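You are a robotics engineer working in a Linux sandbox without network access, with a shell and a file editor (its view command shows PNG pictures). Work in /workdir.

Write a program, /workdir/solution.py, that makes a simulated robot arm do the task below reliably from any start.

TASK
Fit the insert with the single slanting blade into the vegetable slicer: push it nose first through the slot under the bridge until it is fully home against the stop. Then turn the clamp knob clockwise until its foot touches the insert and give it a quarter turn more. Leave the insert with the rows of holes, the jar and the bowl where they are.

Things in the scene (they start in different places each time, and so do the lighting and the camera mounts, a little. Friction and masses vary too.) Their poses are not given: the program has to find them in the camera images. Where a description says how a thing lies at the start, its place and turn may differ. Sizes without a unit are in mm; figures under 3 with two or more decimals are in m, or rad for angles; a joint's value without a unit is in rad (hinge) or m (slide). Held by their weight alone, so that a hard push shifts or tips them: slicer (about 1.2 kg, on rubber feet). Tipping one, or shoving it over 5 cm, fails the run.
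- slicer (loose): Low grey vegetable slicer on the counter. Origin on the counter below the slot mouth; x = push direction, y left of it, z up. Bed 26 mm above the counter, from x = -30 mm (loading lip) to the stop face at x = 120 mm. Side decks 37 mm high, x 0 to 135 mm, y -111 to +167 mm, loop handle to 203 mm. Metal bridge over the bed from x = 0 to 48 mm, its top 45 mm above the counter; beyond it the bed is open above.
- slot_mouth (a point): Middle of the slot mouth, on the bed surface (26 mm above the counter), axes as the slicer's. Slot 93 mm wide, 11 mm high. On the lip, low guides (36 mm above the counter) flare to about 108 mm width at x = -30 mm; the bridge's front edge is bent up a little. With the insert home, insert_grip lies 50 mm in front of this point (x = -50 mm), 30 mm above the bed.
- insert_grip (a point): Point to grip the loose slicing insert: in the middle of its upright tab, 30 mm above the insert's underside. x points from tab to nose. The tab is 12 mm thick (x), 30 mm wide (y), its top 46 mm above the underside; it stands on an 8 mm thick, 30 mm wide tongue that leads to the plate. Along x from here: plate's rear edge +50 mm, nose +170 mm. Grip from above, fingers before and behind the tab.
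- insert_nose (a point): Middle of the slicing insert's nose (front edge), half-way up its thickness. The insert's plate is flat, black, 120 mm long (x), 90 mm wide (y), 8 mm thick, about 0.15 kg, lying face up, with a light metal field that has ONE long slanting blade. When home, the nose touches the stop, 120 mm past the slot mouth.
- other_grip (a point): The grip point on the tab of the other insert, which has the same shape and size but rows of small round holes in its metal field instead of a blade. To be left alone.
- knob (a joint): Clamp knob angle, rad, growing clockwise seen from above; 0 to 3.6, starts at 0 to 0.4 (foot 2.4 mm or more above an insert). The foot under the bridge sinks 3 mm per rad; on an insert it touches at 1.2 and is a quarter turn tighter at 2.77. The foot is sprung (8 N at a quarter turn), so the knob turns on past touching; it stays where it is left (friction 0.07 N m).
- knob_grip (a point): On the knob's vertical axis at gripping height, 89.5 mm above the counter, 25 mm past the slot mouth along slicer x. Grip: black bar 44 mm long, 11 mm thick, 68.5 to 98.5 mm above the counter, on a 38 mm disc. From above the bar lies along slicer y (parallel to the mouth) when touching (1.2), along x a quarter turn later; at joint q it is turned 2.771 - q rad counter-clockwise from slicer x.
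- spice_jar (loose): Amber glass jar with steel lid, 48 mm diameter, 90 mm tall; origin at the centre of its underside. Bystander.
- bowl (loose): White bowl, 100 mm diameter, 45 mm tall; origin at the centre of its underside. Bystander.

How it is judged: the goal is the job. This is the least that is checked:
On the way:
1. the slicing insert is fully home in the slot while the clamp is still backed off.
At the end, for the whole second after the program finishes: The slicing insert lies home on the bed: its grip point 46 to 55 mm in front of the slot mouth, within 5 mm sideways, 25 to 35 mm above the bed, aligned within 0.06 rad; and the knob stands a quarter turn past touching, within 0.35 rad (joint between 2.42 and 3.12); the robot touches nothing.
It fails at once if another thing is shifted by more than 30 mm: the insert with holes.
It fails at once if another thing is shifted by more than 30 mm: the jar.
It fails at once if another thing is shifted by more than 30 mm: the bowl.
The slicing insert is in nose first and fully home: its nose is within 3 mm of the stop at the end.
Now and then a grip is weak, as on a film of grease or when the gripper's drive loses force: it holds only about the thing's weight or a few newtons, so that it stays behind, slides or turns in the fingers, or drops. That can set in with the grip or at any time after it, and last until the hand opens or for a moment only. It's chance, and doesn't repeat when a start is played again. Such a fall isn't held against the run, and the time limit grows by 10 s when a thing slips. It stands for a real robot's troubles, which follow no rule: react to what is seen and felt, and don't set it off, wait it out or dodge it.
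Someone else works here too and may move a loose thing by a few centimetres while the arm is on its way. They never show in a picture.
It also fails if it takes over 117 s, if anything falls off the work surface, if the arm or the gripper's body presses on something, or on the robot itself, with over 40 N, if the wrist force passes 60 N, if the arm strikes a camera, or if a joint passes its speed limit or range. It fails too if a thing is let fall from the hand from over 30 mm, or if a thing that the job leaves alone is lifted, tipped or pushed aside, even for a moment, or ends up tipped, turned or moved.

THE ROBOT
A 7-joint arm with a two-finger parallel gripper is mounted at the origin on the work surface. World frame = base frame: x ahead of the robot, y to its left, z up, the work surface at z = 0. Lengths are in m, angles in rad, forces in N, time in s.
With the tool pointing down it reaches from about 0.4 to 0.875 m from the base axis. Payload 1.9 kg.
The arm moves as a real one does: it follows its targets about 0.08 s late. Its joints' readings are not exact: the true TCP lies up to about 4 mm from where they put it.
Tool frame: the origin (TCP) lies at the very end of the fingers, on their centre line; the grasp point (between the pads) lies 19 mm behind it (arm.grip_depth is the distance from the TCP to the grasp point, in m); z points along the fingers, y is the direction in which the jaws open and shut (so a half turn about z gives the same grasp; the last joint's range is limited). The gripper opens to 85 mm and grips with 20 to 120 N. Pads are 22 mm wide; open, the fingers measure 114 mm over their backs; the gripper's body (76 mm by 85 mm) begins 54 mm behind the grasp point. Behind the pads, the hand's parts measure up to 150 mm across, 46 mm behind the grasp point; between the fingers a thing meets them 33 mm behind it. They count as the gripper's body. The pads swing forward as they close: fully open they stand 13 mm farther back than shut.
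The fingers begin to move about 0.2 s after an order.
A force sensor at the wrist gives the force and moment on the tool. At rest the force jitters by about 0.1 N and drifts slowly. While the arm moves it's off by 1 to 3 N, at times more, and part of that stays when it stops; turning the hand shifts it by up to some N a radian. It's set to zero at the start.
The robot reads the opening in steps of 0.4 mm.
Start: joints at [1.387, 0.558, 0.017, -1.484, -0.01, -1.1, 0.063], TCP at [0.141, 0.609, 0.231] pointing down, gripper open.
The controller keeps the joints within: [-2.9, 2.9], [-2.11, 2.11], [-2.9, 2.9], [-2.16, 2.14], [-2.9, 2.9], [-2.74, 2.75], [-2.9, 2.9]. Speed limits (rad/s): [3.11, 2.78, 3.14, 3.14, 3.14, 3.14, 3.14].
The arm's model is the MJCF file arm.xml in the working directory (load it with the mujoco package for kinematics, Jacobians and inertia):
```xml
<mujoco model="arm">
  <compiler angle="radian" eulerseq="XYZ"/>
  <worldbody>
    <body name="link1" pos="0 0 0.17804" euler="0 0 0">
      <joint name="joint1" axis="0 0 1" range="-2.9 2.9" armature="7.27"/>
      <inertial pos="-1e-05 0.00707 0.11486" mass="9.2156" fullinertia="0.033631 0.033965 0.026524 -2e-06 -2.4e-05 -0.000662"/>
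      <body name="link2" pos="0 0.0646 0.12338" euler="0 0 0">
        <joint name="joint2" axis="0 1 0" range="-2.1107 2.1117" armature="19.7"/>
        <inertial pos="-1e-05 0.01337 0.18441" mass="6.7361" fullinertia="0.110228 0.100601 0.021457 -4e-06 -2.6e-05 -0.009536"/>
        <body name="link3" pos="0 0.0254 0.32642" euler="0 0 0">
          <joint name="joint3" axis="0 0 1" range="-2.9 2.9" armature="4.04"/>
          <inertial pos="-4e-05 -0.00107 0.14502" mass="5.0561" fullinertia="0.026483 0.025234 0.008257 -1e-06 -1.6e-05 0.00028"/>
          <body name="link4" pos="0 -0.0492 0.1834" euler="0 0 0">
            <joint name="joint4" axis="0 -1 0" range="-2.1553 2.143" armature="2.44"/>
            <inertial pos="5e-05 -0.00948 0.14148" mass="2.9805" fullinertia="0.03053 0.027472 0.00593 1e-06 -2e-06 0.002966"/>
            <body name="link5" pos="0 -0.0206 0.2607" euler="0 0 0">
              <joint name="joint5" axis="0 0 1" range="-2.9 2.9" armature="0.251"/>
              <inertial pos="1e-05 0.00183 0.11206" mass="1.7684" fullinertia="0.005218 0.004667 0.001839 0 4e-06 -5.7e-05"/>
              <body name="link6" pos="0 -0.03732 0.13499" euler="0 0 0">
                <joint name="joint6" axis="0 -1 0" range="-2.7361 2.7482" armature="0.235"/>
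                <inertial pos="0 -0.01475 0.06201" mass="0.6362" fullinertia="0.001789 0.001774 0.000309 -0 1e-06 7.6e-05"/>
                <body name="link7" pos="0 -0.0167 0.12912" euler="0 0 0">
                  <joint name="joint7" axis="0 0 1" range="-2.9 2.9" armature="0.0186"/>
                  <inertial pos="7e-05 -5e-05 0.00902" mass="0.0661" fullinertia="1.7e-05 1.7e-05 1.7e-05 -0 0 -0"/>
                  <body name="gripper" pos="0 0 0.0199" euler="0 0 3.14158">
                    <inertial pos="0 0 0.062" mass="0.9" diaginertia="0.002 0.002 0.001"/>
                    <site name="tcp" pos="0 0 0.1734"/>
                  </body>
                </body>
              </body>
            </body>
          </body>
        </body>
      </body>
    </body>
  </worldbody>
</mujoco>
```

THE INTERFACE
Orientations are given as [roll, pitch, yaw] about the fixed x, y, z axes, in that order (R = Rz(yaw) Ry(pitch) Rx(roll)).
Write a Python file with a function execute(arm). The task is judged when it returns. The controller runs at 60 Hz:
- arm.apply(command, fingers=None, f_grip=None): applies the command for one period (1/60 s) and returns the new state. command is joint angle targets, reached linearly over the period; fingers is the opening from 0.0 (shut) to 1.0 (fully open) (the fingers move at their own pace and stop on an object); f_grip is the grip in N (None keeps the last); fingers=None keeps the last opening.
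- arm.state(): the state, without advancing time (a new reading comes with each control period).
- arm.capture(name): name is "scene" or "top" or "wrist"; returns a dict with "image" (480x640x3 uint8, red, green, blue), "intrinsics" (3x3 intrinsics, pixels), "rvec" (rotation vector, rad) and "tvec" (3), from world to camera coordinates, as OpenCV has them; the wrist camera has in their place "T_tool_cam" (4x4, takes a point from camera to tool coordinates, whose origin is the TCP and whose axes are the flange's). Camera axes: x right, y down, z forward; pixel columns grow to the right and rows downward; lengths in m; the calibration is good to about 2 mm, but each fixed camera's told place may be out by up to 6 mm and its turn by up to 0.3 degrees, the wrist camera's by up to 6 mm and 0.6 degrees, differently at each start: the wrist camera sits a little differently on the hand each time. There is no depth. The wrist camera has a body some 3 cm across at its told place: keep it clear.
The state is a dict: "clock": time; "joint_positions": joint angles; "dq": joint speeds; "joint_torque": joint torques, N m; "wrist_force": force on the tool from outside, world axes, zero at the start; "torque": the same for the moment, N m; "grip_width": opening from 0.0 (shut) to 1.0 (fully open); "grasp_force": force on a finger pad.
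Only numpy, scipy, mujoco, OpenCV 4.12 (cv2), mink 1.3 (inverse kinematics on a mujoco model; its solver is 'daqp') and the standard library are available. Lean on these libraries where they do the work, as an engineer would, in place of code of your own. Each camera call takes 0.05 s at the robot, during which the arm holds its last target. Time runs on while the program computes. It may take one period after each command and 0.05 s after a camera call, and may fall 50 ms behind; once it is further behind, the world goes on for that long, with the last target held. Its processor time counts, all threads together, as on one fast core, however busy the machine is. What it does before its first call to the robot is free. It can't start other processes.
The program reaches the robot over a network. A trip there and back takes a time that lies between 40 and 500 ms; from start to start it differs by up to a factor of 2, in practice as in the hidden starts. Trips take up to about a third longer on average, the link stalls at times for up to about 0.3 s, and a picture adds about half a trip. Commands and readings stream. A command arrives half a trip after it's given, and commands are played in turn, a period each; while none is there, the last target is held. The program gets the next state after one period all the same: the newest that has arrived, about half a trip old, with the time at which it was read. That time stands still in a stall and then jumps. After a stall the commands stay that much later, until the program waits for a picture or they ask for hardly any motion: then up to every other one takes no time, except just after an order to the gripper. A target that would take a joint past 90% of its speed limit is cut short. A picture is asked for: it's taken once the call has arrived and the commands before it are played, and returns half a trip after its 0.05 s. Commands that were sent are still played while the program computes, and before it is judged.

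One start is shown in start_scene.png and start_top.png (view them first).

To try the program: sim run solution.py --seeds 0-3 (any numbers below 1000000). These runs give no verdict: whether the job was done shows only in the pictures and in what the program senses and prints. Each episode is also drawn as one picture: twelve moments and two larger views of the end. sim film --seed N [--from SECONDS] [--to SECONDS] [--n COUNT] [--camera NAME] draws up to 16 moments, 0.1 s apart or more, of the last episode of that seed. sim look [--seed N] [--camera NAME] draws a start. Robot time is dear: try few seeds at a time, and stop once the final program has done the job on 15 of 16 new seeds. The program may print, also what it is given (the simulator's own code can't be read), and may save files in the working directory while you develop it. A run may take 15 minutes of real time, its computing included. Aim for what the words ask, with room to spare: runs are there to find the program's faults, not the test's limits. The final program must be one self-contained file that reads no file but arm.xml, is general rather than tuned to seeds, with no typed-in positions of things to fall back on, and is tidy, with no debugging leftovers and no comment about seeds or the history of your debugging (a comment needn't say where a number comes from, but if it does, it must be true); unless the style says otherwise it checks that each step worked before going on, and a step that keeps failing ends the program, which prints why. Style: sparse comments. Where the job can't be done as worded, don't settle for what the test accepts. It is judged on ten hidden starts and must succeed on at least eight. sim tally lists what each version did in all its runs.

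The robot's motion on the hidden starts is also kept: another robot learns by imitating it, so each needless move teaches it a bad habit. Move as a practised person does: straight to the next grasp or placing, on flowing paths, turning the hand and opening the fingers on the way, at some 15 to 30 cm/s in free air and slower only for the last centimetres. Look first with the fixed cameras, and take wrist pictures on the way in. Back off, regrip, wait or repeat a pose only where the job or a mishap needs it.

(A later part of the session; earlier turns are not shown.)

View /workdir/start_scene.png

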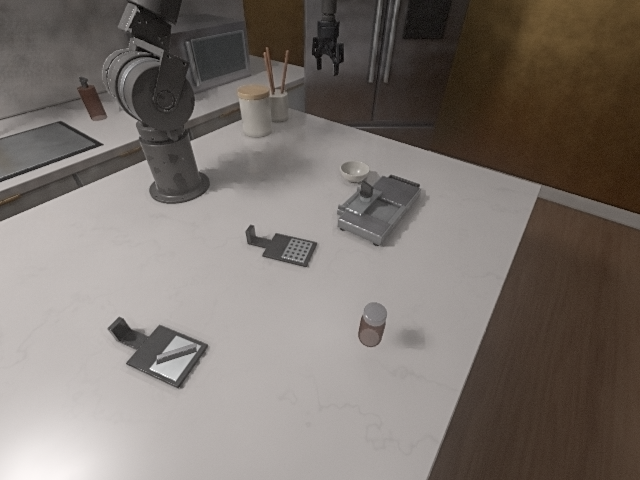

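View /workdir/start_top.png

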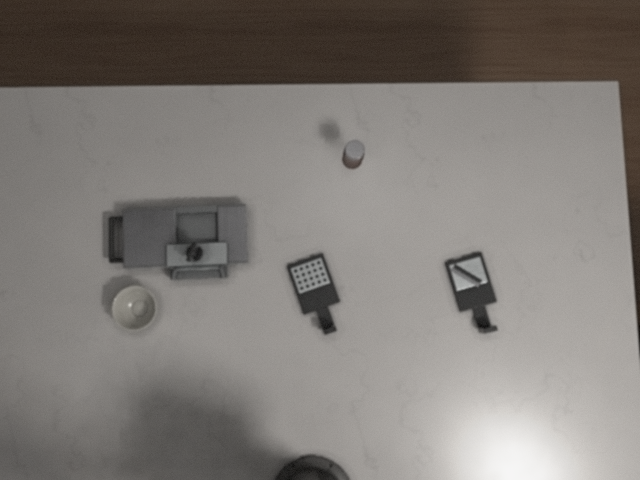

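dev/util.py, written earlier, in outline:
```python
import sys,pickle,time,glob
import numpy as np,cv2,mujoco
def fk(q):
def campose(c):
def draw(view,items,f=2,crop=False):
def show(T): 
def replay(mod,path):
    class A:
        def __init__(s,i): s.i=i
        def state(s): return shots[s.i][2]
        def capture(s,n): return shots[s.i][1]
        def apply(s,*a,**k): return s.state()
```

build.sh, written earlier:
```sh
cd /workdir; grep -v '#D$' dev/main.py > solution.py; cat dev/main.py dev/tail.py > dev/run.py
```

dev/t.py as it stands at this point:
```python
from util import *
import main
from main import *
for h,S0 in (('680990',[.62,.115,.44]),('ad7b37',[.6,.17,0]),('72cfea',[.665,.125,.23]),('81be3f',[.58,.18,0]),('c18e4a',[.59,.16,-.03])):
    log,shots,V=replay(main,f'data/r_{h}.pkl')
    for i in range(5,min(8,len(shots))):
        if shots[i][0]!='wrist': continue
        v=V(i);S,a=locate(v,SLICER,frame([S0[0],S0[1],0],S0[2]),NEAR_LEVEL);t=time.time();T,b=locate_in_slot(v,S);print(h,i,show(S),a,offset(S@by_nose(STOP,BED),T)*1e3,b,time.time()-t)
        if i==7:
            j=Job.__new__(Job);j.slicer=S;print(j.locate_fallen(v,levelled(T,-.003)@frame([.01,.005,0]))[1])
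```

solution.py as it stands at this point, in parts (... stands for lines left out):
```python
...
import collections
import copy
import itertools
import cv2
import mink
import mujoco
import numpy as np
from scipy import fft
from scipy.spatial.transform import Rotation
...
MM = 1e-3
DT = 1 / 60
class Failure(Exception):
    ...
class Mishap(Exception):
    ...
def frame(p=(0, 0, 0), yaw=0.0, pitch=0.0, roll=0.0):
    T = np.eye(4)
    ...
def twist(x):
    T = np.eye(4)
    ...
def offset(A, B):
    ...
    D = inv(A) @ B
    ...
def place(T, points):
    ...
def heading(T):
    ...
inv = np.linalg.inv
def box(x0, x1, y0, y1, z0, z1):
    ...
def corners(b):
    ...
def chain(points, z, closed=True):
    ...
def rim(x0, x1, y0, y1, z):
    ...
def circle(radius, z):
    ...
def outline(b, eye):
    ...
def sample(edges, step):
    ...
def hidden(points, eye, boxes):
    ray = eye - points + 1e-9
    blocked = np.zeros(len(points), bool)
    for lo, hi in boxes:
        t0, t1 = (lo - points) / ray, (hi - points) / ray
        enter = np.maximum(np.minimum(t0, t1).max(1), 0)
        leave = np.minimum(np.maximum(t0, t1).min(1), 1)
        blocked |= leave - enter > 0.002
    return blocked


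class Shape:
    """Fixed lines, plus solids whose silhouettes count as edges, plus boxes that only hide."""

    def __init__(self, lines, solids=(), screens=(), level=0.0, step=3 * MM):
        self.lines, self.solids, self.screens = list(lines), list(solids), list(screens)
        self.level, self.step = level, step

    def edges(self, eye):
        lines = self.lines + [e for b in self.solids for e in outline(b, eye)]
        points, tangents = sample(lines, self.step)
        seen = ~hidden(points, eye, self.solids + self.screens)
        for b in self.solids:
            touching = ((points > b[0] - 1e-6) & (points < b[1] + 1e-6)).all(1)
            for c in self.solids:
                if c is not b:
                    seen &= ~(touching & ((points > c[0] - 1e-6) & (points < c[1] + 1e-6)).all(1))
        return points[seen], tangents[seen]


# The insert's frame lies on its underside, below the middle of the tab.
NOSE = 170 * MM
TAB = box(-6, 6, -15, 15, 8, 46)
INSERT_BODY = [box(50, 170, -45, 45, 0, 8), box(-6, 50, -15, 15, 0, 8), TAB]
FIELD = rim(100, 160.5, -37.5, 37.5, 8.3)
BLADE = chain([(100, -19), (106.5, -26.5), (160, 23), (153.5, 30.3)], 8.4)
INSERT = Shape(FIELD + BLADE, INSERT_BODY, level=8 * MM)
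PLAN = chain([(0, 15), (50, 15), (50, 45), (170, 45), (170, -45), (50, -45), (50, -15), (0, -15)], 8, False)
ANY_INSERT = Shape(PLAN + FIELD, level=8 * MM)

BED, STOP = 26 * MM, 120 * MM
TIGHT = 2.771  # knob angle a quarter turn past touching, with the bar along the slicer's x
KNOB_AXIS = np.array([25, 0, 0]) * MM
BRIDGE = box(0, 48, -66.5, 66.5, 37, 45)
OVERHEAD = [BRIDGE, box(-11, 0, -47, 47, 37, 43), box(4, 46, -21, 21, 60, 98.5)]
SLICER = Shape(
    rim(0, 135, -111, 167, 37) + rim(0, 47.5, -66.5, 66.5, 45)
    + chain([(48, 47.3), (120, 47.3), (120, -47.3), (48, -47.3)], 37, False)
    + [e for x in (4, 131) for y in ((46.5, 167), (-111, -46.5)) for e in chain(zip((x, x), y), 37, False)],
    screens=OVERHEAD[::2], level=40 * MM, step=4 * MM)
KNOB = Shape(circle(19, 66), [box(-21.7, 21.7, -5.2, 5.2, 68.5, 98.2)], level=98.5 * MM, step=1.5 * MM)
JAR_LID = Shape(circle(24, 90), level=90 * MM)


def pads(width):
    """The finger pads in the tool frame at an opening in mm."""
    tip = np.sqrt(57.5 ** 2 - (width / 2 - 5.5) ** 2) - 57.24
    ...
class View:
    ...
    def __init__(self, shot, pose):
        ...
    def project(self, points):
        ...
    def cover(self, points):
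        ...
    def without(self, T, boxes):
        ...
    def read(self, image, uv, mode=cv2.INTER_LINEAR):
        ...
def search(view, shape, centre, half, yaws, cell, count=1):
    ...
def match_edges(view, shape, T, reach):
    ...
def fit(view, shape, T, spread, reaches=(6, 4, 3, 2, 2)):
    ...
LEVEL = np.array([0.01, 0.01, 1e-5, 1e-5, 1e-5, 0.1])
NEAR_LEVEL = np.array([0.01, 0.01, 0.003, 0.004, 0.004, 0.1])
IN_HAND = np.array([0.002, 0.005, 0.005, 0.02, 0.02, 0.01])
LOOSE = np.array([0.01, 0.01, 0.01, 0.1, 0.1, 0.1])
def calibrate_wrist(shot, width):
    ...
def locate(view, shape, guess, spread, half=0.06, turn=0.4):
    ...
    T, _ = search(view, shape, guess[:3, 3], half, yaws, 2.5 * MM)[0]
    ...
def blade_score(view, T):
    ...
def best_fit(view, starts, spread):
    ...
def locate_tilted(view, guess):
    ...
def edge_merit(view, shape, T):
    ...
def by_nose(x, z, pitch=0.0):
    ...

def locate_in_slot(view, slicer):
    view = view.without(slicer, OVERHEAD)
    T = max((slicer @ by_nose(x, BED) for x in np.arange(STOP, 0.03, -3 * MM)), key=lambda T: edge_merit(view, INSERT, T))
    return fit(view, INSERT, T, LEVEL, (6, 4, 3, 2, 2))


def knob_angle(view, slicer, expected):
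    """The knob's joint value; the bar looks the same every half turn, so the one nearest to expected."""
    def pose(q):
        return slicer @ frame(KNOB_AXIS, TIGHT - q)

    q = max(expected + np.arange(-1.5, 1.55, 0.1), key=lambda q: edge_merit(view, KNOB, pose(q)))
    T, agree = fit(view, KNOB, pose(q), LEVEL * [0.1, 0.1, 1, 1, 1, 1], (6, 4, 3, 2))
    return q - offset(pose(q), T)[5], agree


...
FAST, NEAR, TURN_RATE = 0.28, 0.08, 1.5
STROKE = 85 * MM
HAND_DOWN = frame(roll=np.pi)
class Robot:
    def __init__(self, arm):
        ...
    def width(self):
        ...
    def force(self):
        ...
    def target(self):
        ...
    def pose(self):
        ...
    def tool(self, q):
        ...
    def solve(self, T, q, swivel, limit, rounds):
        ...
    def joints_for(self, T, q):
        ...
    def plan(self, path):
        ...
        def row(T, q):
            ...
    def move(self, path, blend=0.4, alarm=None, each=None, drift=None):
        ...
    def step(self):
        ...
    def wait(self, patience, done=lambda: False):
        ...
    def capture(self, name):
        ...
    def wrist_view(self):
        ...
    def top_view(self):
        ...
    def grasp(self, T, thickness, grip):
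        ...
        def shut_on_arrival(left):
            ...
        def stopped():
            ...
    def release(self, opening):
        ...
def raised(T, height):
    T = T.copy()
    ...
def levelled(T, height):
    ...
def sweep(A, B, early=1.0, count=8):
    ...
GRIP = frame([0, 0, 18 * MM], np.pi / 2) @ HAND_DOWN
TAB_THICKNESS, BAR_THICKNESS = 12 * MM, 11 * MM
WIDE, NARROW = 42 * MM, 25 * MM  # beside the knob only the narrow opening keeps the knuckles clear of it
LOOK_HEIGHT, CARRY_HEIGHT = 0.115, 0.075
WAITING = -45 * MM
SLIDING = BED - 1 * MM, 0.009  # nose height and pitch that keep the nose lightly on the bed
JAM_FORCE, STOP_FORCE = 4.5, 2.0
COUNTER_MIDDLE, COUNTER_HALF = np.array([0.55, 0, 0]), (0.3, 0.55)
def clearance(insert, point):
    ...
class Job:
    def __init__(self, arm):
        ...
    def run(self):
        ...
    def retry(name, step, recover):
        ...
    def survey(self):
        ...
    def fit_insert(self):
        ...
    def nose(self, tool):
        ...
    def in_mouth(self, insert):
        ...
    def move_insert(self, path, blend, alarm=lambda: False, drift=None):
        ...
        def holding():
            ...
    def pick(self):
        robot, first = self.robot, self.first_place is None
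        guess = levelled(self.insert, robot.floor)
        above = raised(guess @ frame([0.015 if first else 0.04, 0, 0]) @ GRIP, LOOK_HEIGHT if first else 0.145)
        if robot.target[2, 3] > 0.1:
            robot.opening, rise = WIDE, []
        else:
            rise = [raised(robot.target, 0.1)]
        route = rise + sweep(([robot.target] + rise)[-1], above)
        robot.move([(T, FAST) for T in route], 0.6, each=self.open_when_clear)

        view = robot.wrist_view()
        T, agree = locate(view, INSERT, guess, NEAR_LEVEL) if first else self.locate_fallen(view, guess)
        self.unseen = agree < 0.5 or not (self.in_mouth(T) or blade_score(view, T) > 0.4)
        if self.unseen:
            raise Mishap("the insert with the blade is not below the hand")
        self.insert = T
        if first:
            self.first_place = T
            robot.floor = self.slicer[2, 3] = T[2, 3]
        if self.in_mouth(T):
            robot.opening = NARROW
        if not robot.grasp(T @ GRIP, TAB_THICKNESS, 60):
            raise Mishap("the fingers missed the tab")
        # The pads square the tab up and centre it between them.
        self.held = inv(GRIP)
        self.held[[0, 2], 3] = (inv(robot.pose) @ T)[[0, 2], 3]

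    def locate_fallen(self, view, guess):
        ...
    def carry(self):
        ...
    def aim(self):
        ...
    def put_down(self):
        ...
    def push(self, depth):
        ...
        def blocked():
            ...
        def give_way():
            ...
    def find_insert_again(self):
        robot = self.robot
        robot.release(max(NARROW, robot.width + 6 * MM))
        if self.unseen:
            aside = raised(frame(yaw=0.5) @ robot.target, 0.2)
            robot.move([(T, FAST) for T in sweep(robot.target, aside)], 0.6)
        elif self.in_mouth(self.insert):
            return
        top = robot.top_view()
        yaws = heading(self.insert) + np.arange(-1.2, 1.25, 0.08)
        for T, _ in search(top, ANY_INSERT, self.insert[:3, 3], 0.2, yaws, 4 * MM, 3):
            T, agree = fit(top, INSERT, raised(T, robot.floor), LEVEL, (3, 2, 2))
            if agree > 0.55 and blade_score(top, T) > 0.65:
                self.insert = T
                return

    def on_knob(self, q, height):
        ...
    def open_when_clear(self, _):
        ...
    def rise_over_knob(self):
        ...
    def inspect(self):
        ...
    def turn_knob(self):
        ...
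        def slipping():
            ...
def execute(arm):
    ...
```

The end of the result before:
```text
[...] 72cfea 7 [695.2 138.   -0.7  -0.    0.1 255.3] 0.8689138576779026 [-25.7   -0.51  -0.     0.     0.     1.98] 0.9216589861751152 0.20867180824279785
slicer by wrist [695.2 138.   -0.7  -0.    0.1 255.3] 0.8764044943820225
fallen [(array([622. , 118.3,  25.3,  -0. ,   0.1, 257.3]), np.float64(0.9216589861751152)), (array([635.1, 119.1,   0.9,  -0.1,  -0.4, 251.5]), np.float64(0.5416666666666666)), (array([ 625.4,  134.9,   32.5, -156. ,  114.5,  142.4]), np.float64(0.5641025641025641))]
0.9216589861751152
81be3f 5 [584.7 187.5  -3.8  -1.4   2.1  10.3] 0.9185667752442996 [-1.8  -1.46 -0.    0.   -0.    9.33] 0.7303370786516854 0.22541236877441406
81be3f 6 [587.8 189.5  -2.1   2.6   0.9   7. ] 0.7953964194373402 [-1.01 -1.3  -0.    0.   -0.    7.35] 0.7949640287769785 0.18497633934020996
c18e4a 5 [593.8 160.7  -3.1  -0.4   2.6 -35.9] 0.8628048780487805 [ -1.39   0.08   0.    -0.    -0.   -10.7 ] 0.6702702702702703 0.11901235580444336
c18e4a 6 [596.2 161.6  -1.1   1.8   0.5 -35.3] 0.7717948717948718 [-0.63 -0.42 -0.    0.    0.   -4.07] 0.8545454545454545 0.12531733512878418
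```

```bash
cd /workdir; cat > dev/t.py <<'E'
from util import *
import main
from main import *
ims=[]
for h,S0 in (('81be3f',[.58,.18,0]),('c18e4a',[.59,.16,-.03]),('680990',[.62,.115,.44]),('ad7b37',[.6,.17,0])):
    log,shots,V=replay(main,f'data/r_{h}.pkl')
    v=V(5);S,a=locate(v,SLICER,frame([S0[0],S0[1],0],S0[2]),NEAR_LEVEL);T,b=locate_in_slot(v,S)
    ims.append(draw(v,[(SLICER,S),(Shape(FIELD+BLADE),T)],3.5)[600:1500,800:1900])
cv2.imwrite('pics/m.png',np.vstack([np.hstack(ims[:2]),np.hstack(ims[2:])]))
E
python dev/t.py
```

View /workdir/pics/m.png

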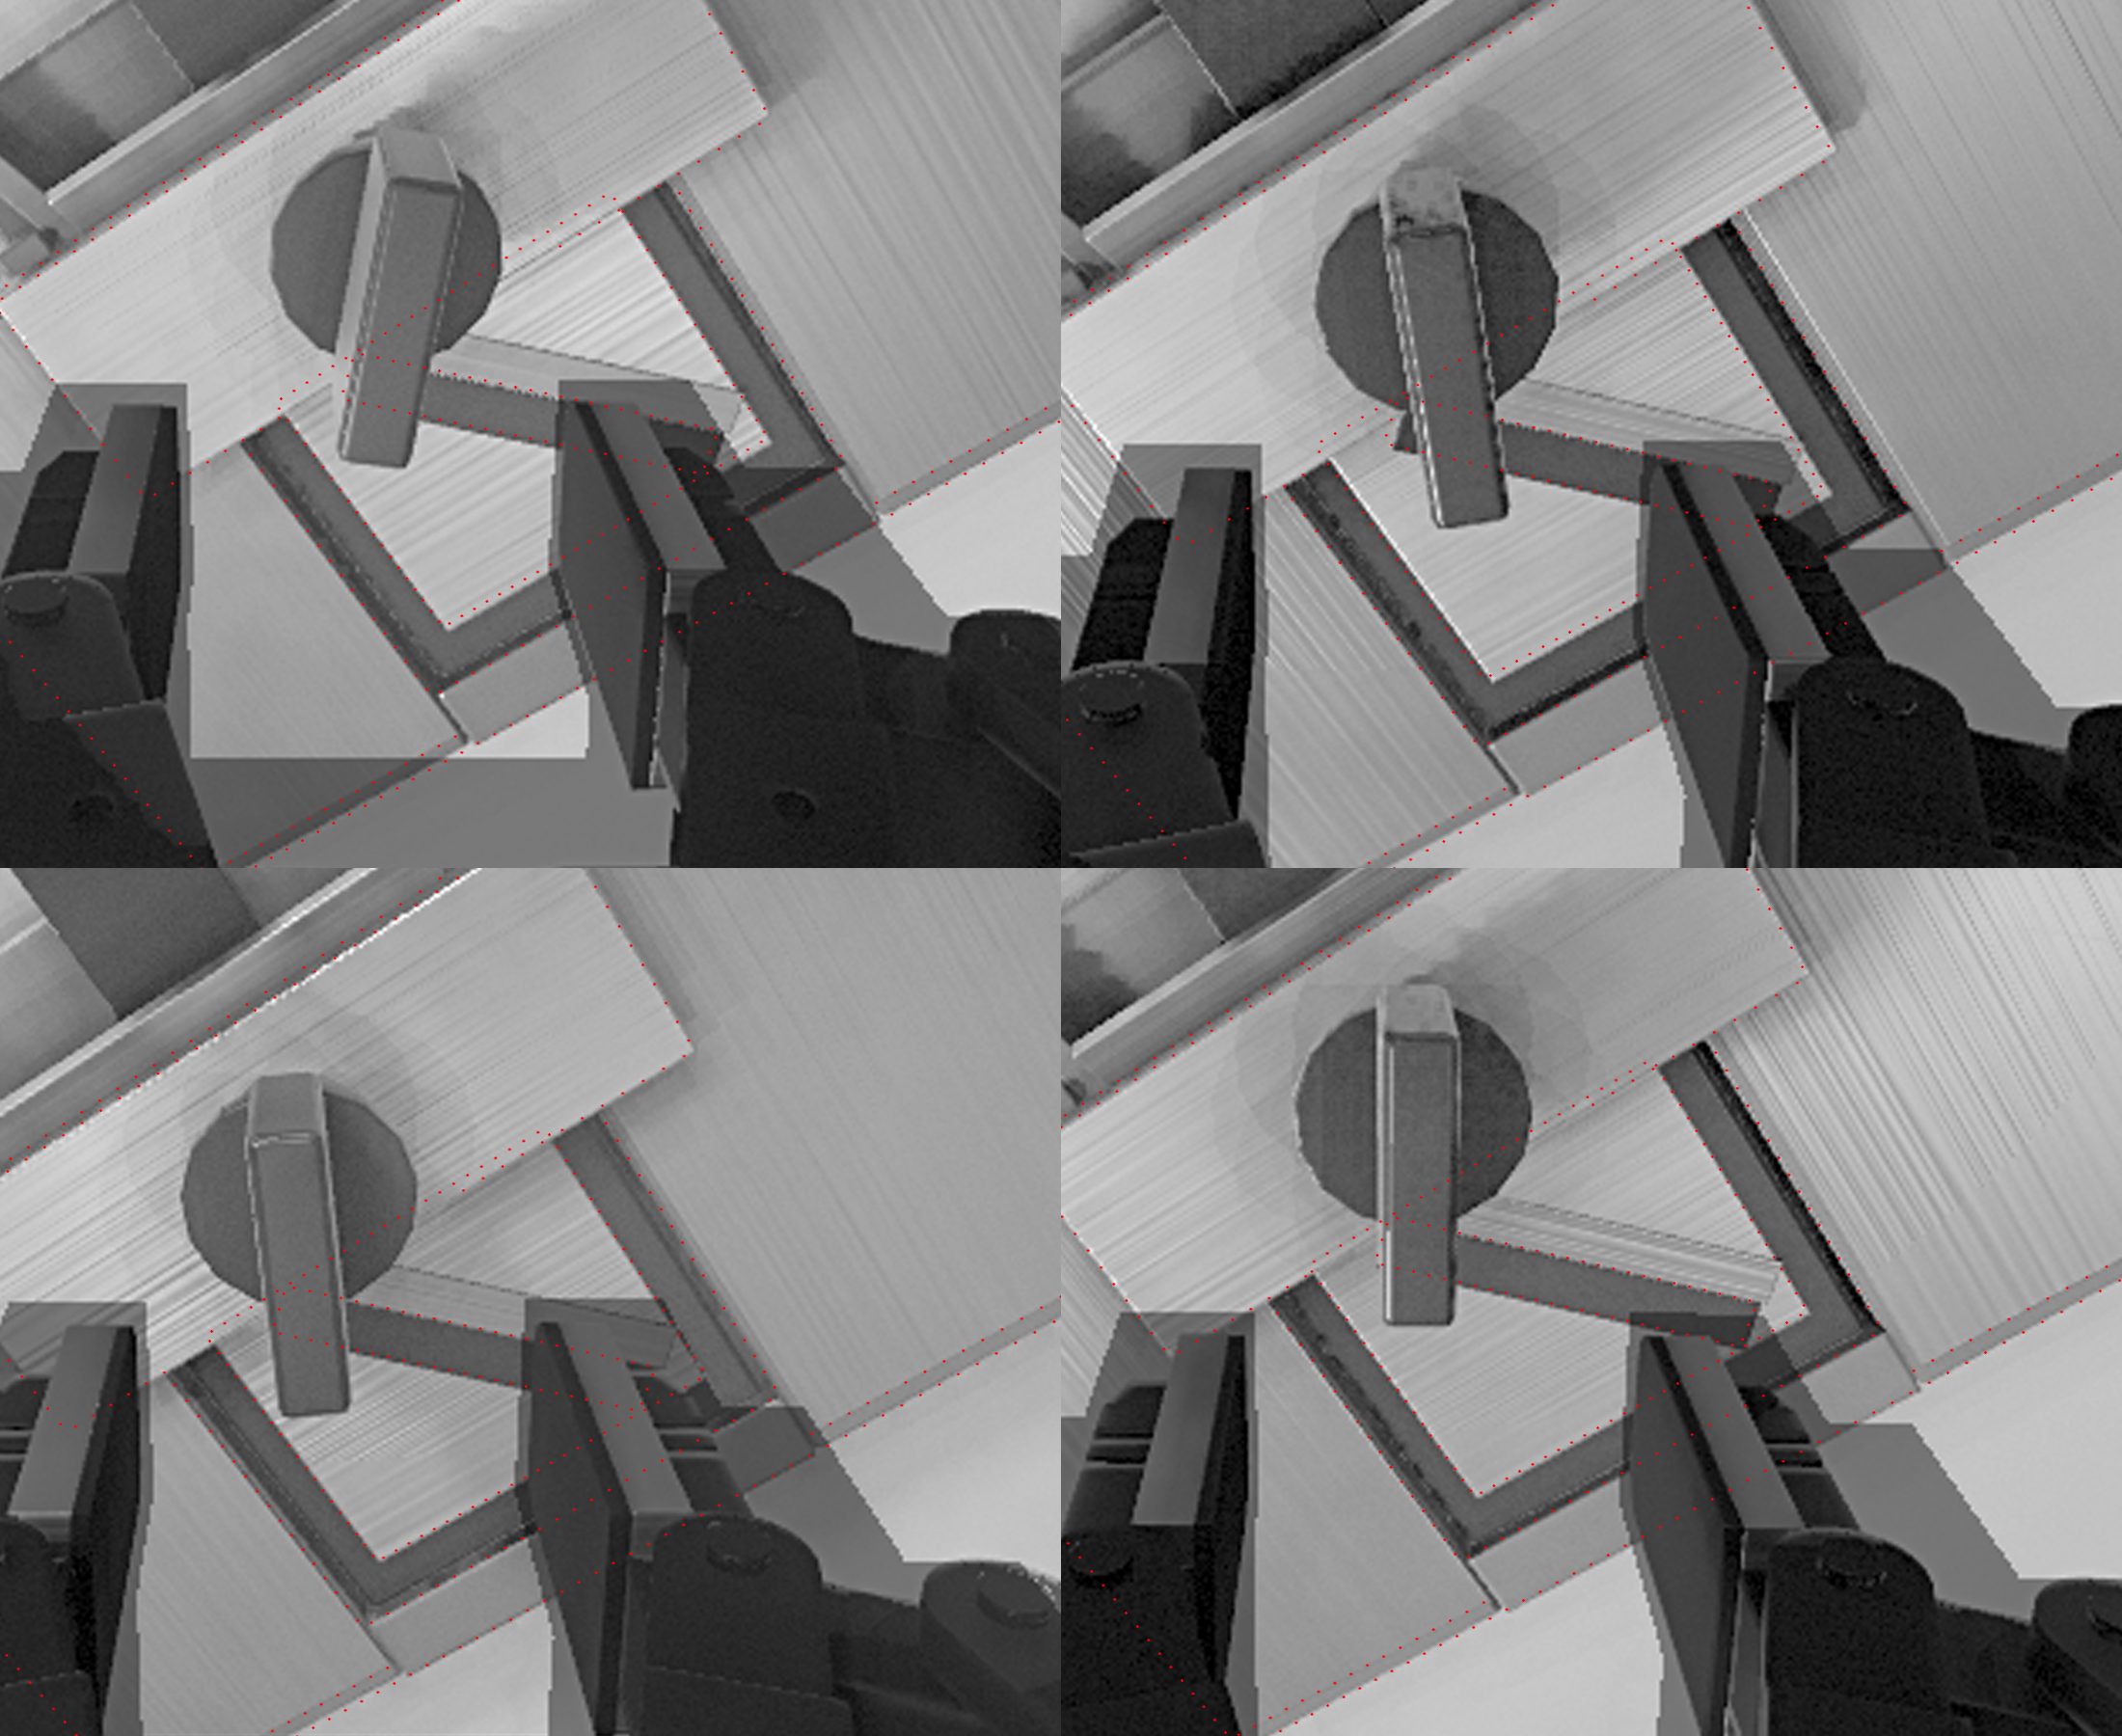

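```bash
cd /workdir; python - <<'E'
s=open('dev/main.py').read()
s=s.replace('''        self.insert = T
        return place(inv(self.slicer) @ T, [NOSE, 0, 0])[0] > STOP - 2.3 * MM''','''        self.insert = T
        print('gap', gap_to_stop(view, self.slicer, T) * 1e3) #D
        return gap_to_stop(view, self.slicer, T) < 2 * MM''')
s=s.replace('''def knob_angle''','''def gap_to_stop(view, slicer, insert):
    """Measured between the metal field and the stop's top, which lie close together and at nearly one height."""
    view = view.without(slicer, OVERHEAD)
    face, _ = fit(view, INSERT_FACE, insert, LEVEL, (4, 3, 2))
    stop, _ = fit(view, STOP_TOP, slicer, LEVEL * [1, 1e-3, 1, 1, 1, 1e-3], (3, 2))
    return STOP - place(inv(stop) @ face, [NOSE, 0, 0])[0]


def knob_angle''')
s=s.replace("PLAN = ","INSERT_FACE = Shape(FIELD + BLADE, step=1.5 * MM)\nPLAN = ",1)
s=s.replace("KNOB = Shape","STOP_TOP = Shape(rim(120, 135, -44, 44, 37)[1::2], step=1.5 * MM)\nKNOB = Shape",1)
open('dev/main.py','w').write(s)
E
cat > dev/t.py <<'E'
from util import *
import main
from main import *
for h,S0 in (('680990',[.62,.115,.44]),('ad7b37',[.6,.17,0]),('72cfea',[.665,.125,.23]),('81be3f',[.58,.18,0]),('c18e4a',[.59,.16,-.03])):
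    log,shots,V=replay(main,f'data/r_{h}.pkl')
    for i in range(5,min(8,len(shots))):
        if shots[i][0]!='wrist': continue
        v=V(i);S,a=locate(v,SLICER,frame([S0[0],S0[1],0],S0[2]),NEAR_LEVEL);T,b=locate_in_slot(v,S);print(h,i,gap_to_stop(v,S,T)*1e3)
E
python dev/t.py; sh dev/build.sh; sim run dev/run.py --seeds 3,5,6,7
```

```text
680990 5 0.18098288862422596
680990 6 0.8912442928388498
ad7b37 5 0.19339150893149526
ad7b37 6 0.7809872489344949
72cfea 5 25.096716011227315
72cfea 7 25.54013588659795
81be3f 5 0.5504199550874223
81be3f 6 1.262669876270106
c18e4a 5 0.0622289623124217
c18e4a 6 0.9038752771300118
seed 3: ran (23.3 s, 0.57 s of it while the program computed)
  peaks (forces smoothed over 0.04 s; joint_speed as a share of its limit): {'wrist_N': 19.17, 'joint_speed': 0.47}; upsets: ['slice_insert was moved 25 mm at 4.6 s']
  printed:
    calib 0.9896907216494846 0.364575
    survey [665.2 125.7  -0.   -0.    0.  231.7] 0.7289719626168224 [ 488.7 -247.7   -0.     0.     0.  -416.9] 0.9369576003852331
    insert [ 476.7 -222.8   -3.5    0.2    1.  -394.4] 0.9101123595505618 0.9419265770605513 moved [-21.07  17.91  -3.53   0.19   1.    22.45]
    closed 0.011112704918032786 7.6083 [   0.    -0.2   17.3 3141.6    0.  1570.8]
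    carry height 0.075 lean 0.0
    slicer [664.4 125.4  -0.   -0.    0.  230.6] 0.6985981308411215 10.3833
    in hand [  2.31  -1.79  -1.05   0.87 -11.09  -2.64] 0.8412698412698413
    top [ -1.97  -3.25  -0.     0.     0.   -24.83] 0.9746835443037974
    pushed 119.12739181177733 [-1.85  1.4   0.28] -0.2987000414887863 nose [119.38   0.57  24.6 ] 14.1
       knob 0.4000000000000015 [ 0.38  0.23 -0.   -0.    0.   14.2 ] 0.867816091954023
    inspect [666.  131.9  -3.2  -0.2   1.5 256. ] 0.8276923076923077 insert [-0.9  -0.71  0.   -0.   -0.   -8.07] 0.7688442211055276 knob 0.38580400851654545
    gap 0.14160060511819728
       knob 2.7710000000000012 [-0.9   0.08  0.   -0.   -0.   25.99] 0.8379888268156425
    inspect [666.6 132.7  -1.9  -2.2  -0.9 257.6] 0.8102564102564103 insert [-0.21 -0.65 -0.    0.    0.   -2.22] 0.88 knob 2.745006970176347
    gap 0.38420630438676384
    done: the insert is home and clamped
    log 72cfea
seed 5: ran (37.25 s, 1.15 s of it while the program computed)
  peaks (forces smoothed over 0.04 s; joint_speed as a share of its limit): {'wrist_N': 17.17, 'joint_speed': 0.48}
  printed:
    calib 0.9896907216494846 0.35207499999999997
    survey [600.9 277.3  -0.   -0.    0.   88.7] 0.7213114754098361 [ 460.8 -100.6   -0.    -0.     0.  -504.8] 0.9139789261237214
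    insert [ 462.  -103.6   -2.6    0.2    0.2 -471.6] 0.8342696629213483 0.9386578856508166 moved [ 2.52 -2.08 -2.59  0.17  0.17 33.18]
    closed 0.011112704918032786 6.8167 [   0.    -0.1   17.5 3141.6    0.  1570.8]
    carry height 0.075 lean 0.0
    slicer [600.5 276.7  -0.   -0.    0.   89.6] 0.7072599531615925 9.8417
    in hand [ 2.05 -1.27 -6.29  0.45 -0.8  -2.43] 0.795774647887324
    fitting the insert: the insert moved in the fingers
    again [377.9 256.4  -0.   -0.    0.   68.8] 0.63488054 0.9647058823529412 0.9271855294136151
    fallen [(array([380.3, 257.8,  -2.7,   0.4,   0.3,  88.9]), np.float64(0.9241573033707865)), (array([380.4, 257.4,  -5.1,  18.6, -15.5,  92.7]), np.float64(0.9550561797752809))]
    insert [380.3 257.8  -2.7   0.4   0.3  88.9] 0.9241573033707865 0.9522207095680462 moved [ 2.47  1.23 -0.13  0.44  0.26 20.12]
    closed 0.011112704918032786 15.1833 [   0.     0.2   17.5 3141.6    0.  1570.8]
    carry height 0.075 lean 0.0
    slicer [600.5 276.7  -0.   -0.    0.   87.8] 0.7002341920374707 16.975
    in hand [ 1.76 -2.19 -1.88  5.75 -6.36 -3.31] 0.8771929824561403
    top [ -0.19  -0.14  -0.    -0.     0.   -31.96] 0.8980392156862745
    fitting the insert: the insert slipped out of the fingers
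    again [388.1 276.8  -0.   -0.    0.  -45.5] 0.49504715 0.9569377990430622 0.9493101505728234
    fallen [(array([387.9, 277.5,  -3.1,   0.5,   0.5, -13.9]), np.float64(0.9129213483146067)), (array([387.9, 277.2,  -4.9,  23.1, -12.8, -10.7]), np.float64(0.9438202247191011))]
    insert [387.9 277.5  -3.1   0.5   0.5 -13.9] 0.9129213483146067 0.9521974642733114 moved [-0.21  0.71 -0.47  0.51  0.5  31.56]
    closed 0.011112704918032786 22.1083 [   0.     0.3   17.6 3141.6    0.  1570.8]
    carry height 0.075 lean 0.0
    slicer [600.4 276.8  -0.   -0.    0.   88.9] 0.7306791569086651 23.95
    in hand [ 2.07 -2.05 -1.37  6.47 -7.38 -3.65] 0.8899082568807339
    top [ -0.17  -0.38  -0.    -0.     0.   -34.  ] 0.9215686274509803
    pushed 119.76020106829596 [-1.87  0.08  0.23] -0.1660037324745467 nose [120.09   0.58  24.65] 27.8667
       knob 0.10000000000000125 [-0.14  0.32  0.   -0.   -0.    9.6 ] 0.8324022346368715
    inspect [602.1 279.7  -3.2  -0.4   1.7 117.1] 0.8986928104575164 insert [-0.74 -0.86  0.   -0.   -0.    1.07] 0.8688524590163934 knob 0.09039786685590222
    gap 0.34817997960057134
       knob 2.7710000000000012 [-0.69 -0.15  0.    0.   -0.   33.04] 0.9101123595505618
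    inspect [602.5 280.9  -1.3  -1.1  -0.5 108.8] 0.8698979591836735 insert [-0.31 -1.51  0.    0.    0.    9.  ] 0.894927536231884 knob 2.7379648336913616
    gap 0.22745756857733834
    done: the insert is home and clamped
    log f2bad7
seed 6: ran (22.21 s, 0.66 s of it while the program computed)
  peaks (forces smoothed over 0.04 s; joint_speed as a share of its limit): {'wrist_N': 14.32, 'joint_speed': 0.48}
  printed:
    calib 0.9948453608247423 0.2854
    survey [609.5 257.6  -0.   -0.    0.  135.3] 0.9016393442622951 [ 485.1  -85.3   -0.     0.     0.  -189.8] 0.9356968490288349
    insert [ 489.5  -83.9   -4.9    0.8    0.9 -170. ] 0.8743169398907104 0.9545503531762407 moved [ 4.07  2.26 -4.93  0.78  0.89 19.8 ]
    closed 0.011112704918032786 6.4417 [  -0.    -0.3   17.6 3141.6    0.  1570.8]
    carry height 0.075 lean 0.0
    slicer [608.5 256.8  -0.   -0.    0.  131.8] 0.8384074941451991 9.1
    in hand [  2.4   -1.37   0.6   -1.31 -12.2   -0.23] 0.8333333333333334
    top [ -3.51  -3.1   -0.    -0.     0.   -17.62] 0.8937007874015748
    pushed 120.75984803692891 [-2.56 -0.27  0.32] 0.2702406504799873 nose [120.94   0.99  22.25] 13.0083
       knob 0.10000000000000125 [ 0.2   0.03 -0.    0.    0.   48.44] 0.8938547486033519
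    inspect [614.5 263.4  -3.9  -1.6   2.  147.7] 0.9254658385093167 insert [-1.18 -0.87  0.    0.   -0.    5.57] 0.7486338797814208 knob 0.0515634729212848
    gap 0.020249764524138403
       knob 2.7710000000000012 [-0.95 -0.22  0.    0.   -0.   22.75] 0.7401129943502824
    inspect [614.9 265.5  -1.4   0.2  -0.6 146.1] 0.8675324675324675 insert [-0.4  -0.42 -0.    0.    0.    1.12] 0.8613138686131386 knob 2.7482497232967757
    gap 0.7223481419117717
    done: the insert is home and clamped
    log 32ba3f
seed 7: ran (24.37 s, 0.57 s of it while the program computed)
  peaks (forces smoothed over 0.04 s; joint_speed as a share of its limit): {'wrist_N': 12.96, 'joint_speed': 0.48}
  printed:
    calib 1.0 0.34375
    survey [636.9 209.2  -0.   -0.    0.   58.2] 0.8154205607476636 [ 487.9 -269.9   -0.     0.     0.   397.9] 0.935993739684789
    insert [ 492.5 -268.4   -1.7    0.5   -0.2  416.8] 0.834733893557423 0.93853406162936 moved [ 4.84 -0.42 -1.73  0.51 -0.15 18.81]
    closed 0.011112704918032786 7.45 [   0.     0.2   17.5 3141.6    0.  1570.8]
    carry height 0.075 lean 0.0
    slicer [636.4 208.6  -0.   -0.    0.   59.7] 0.822429906542056 10.7667
    in hand [  3.06  -2.96  -1.35  -3.78 -13.53  -0.52] 0.7985611510791367
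    top [ -3.08  -2.84  -0.     0.     0.   -28.39] 0.8844621513944223
    pushed 118.87651458701427 [-2.5   0.36  1.48] 0.3445586978843649 nose [119.24   0.08  24.78] 14.675
       knob 0.10000000000000125 [ 0.15 -0.02 -0.    0.    0.   26.66] 0.8994413407821229
    inspect [642.5 213.4  -4.   -1.4   1.9  79.9] 0.8885448916408669 insert [-1.48 -1.25 -0.   -0.   -0.   12.86] 0.6972972972972973 knob 0.07334106483568315
    gap 0.38679995710777515
       knob 2.7710000000000012 [-0.73 -0.23  0.    0.   -0.    2.01] 0.8089887640449438
    inspect [644.6 213.3  -1.1   0.5  -0.6  81. ] 0.8756476683937824 insert [-0.66 -0.92 -0.    0.    0.    8.61] 0.8659420289855072 knob 2.768989972476905
    gap 0.9564912465721553
    done: the insert is home and clamped
    log 5fbf52
seed 3 drawn, picture: /workdir/pics/film_19_3.png
seed 5 drawn, picture: /workdir/pics/film_19_5.png
seed 6 drawn, picture: /workdir/pics/film_19_6.png
seed 7 drawn, picture: /workdir/pics/film_19_7.png
4 run
```

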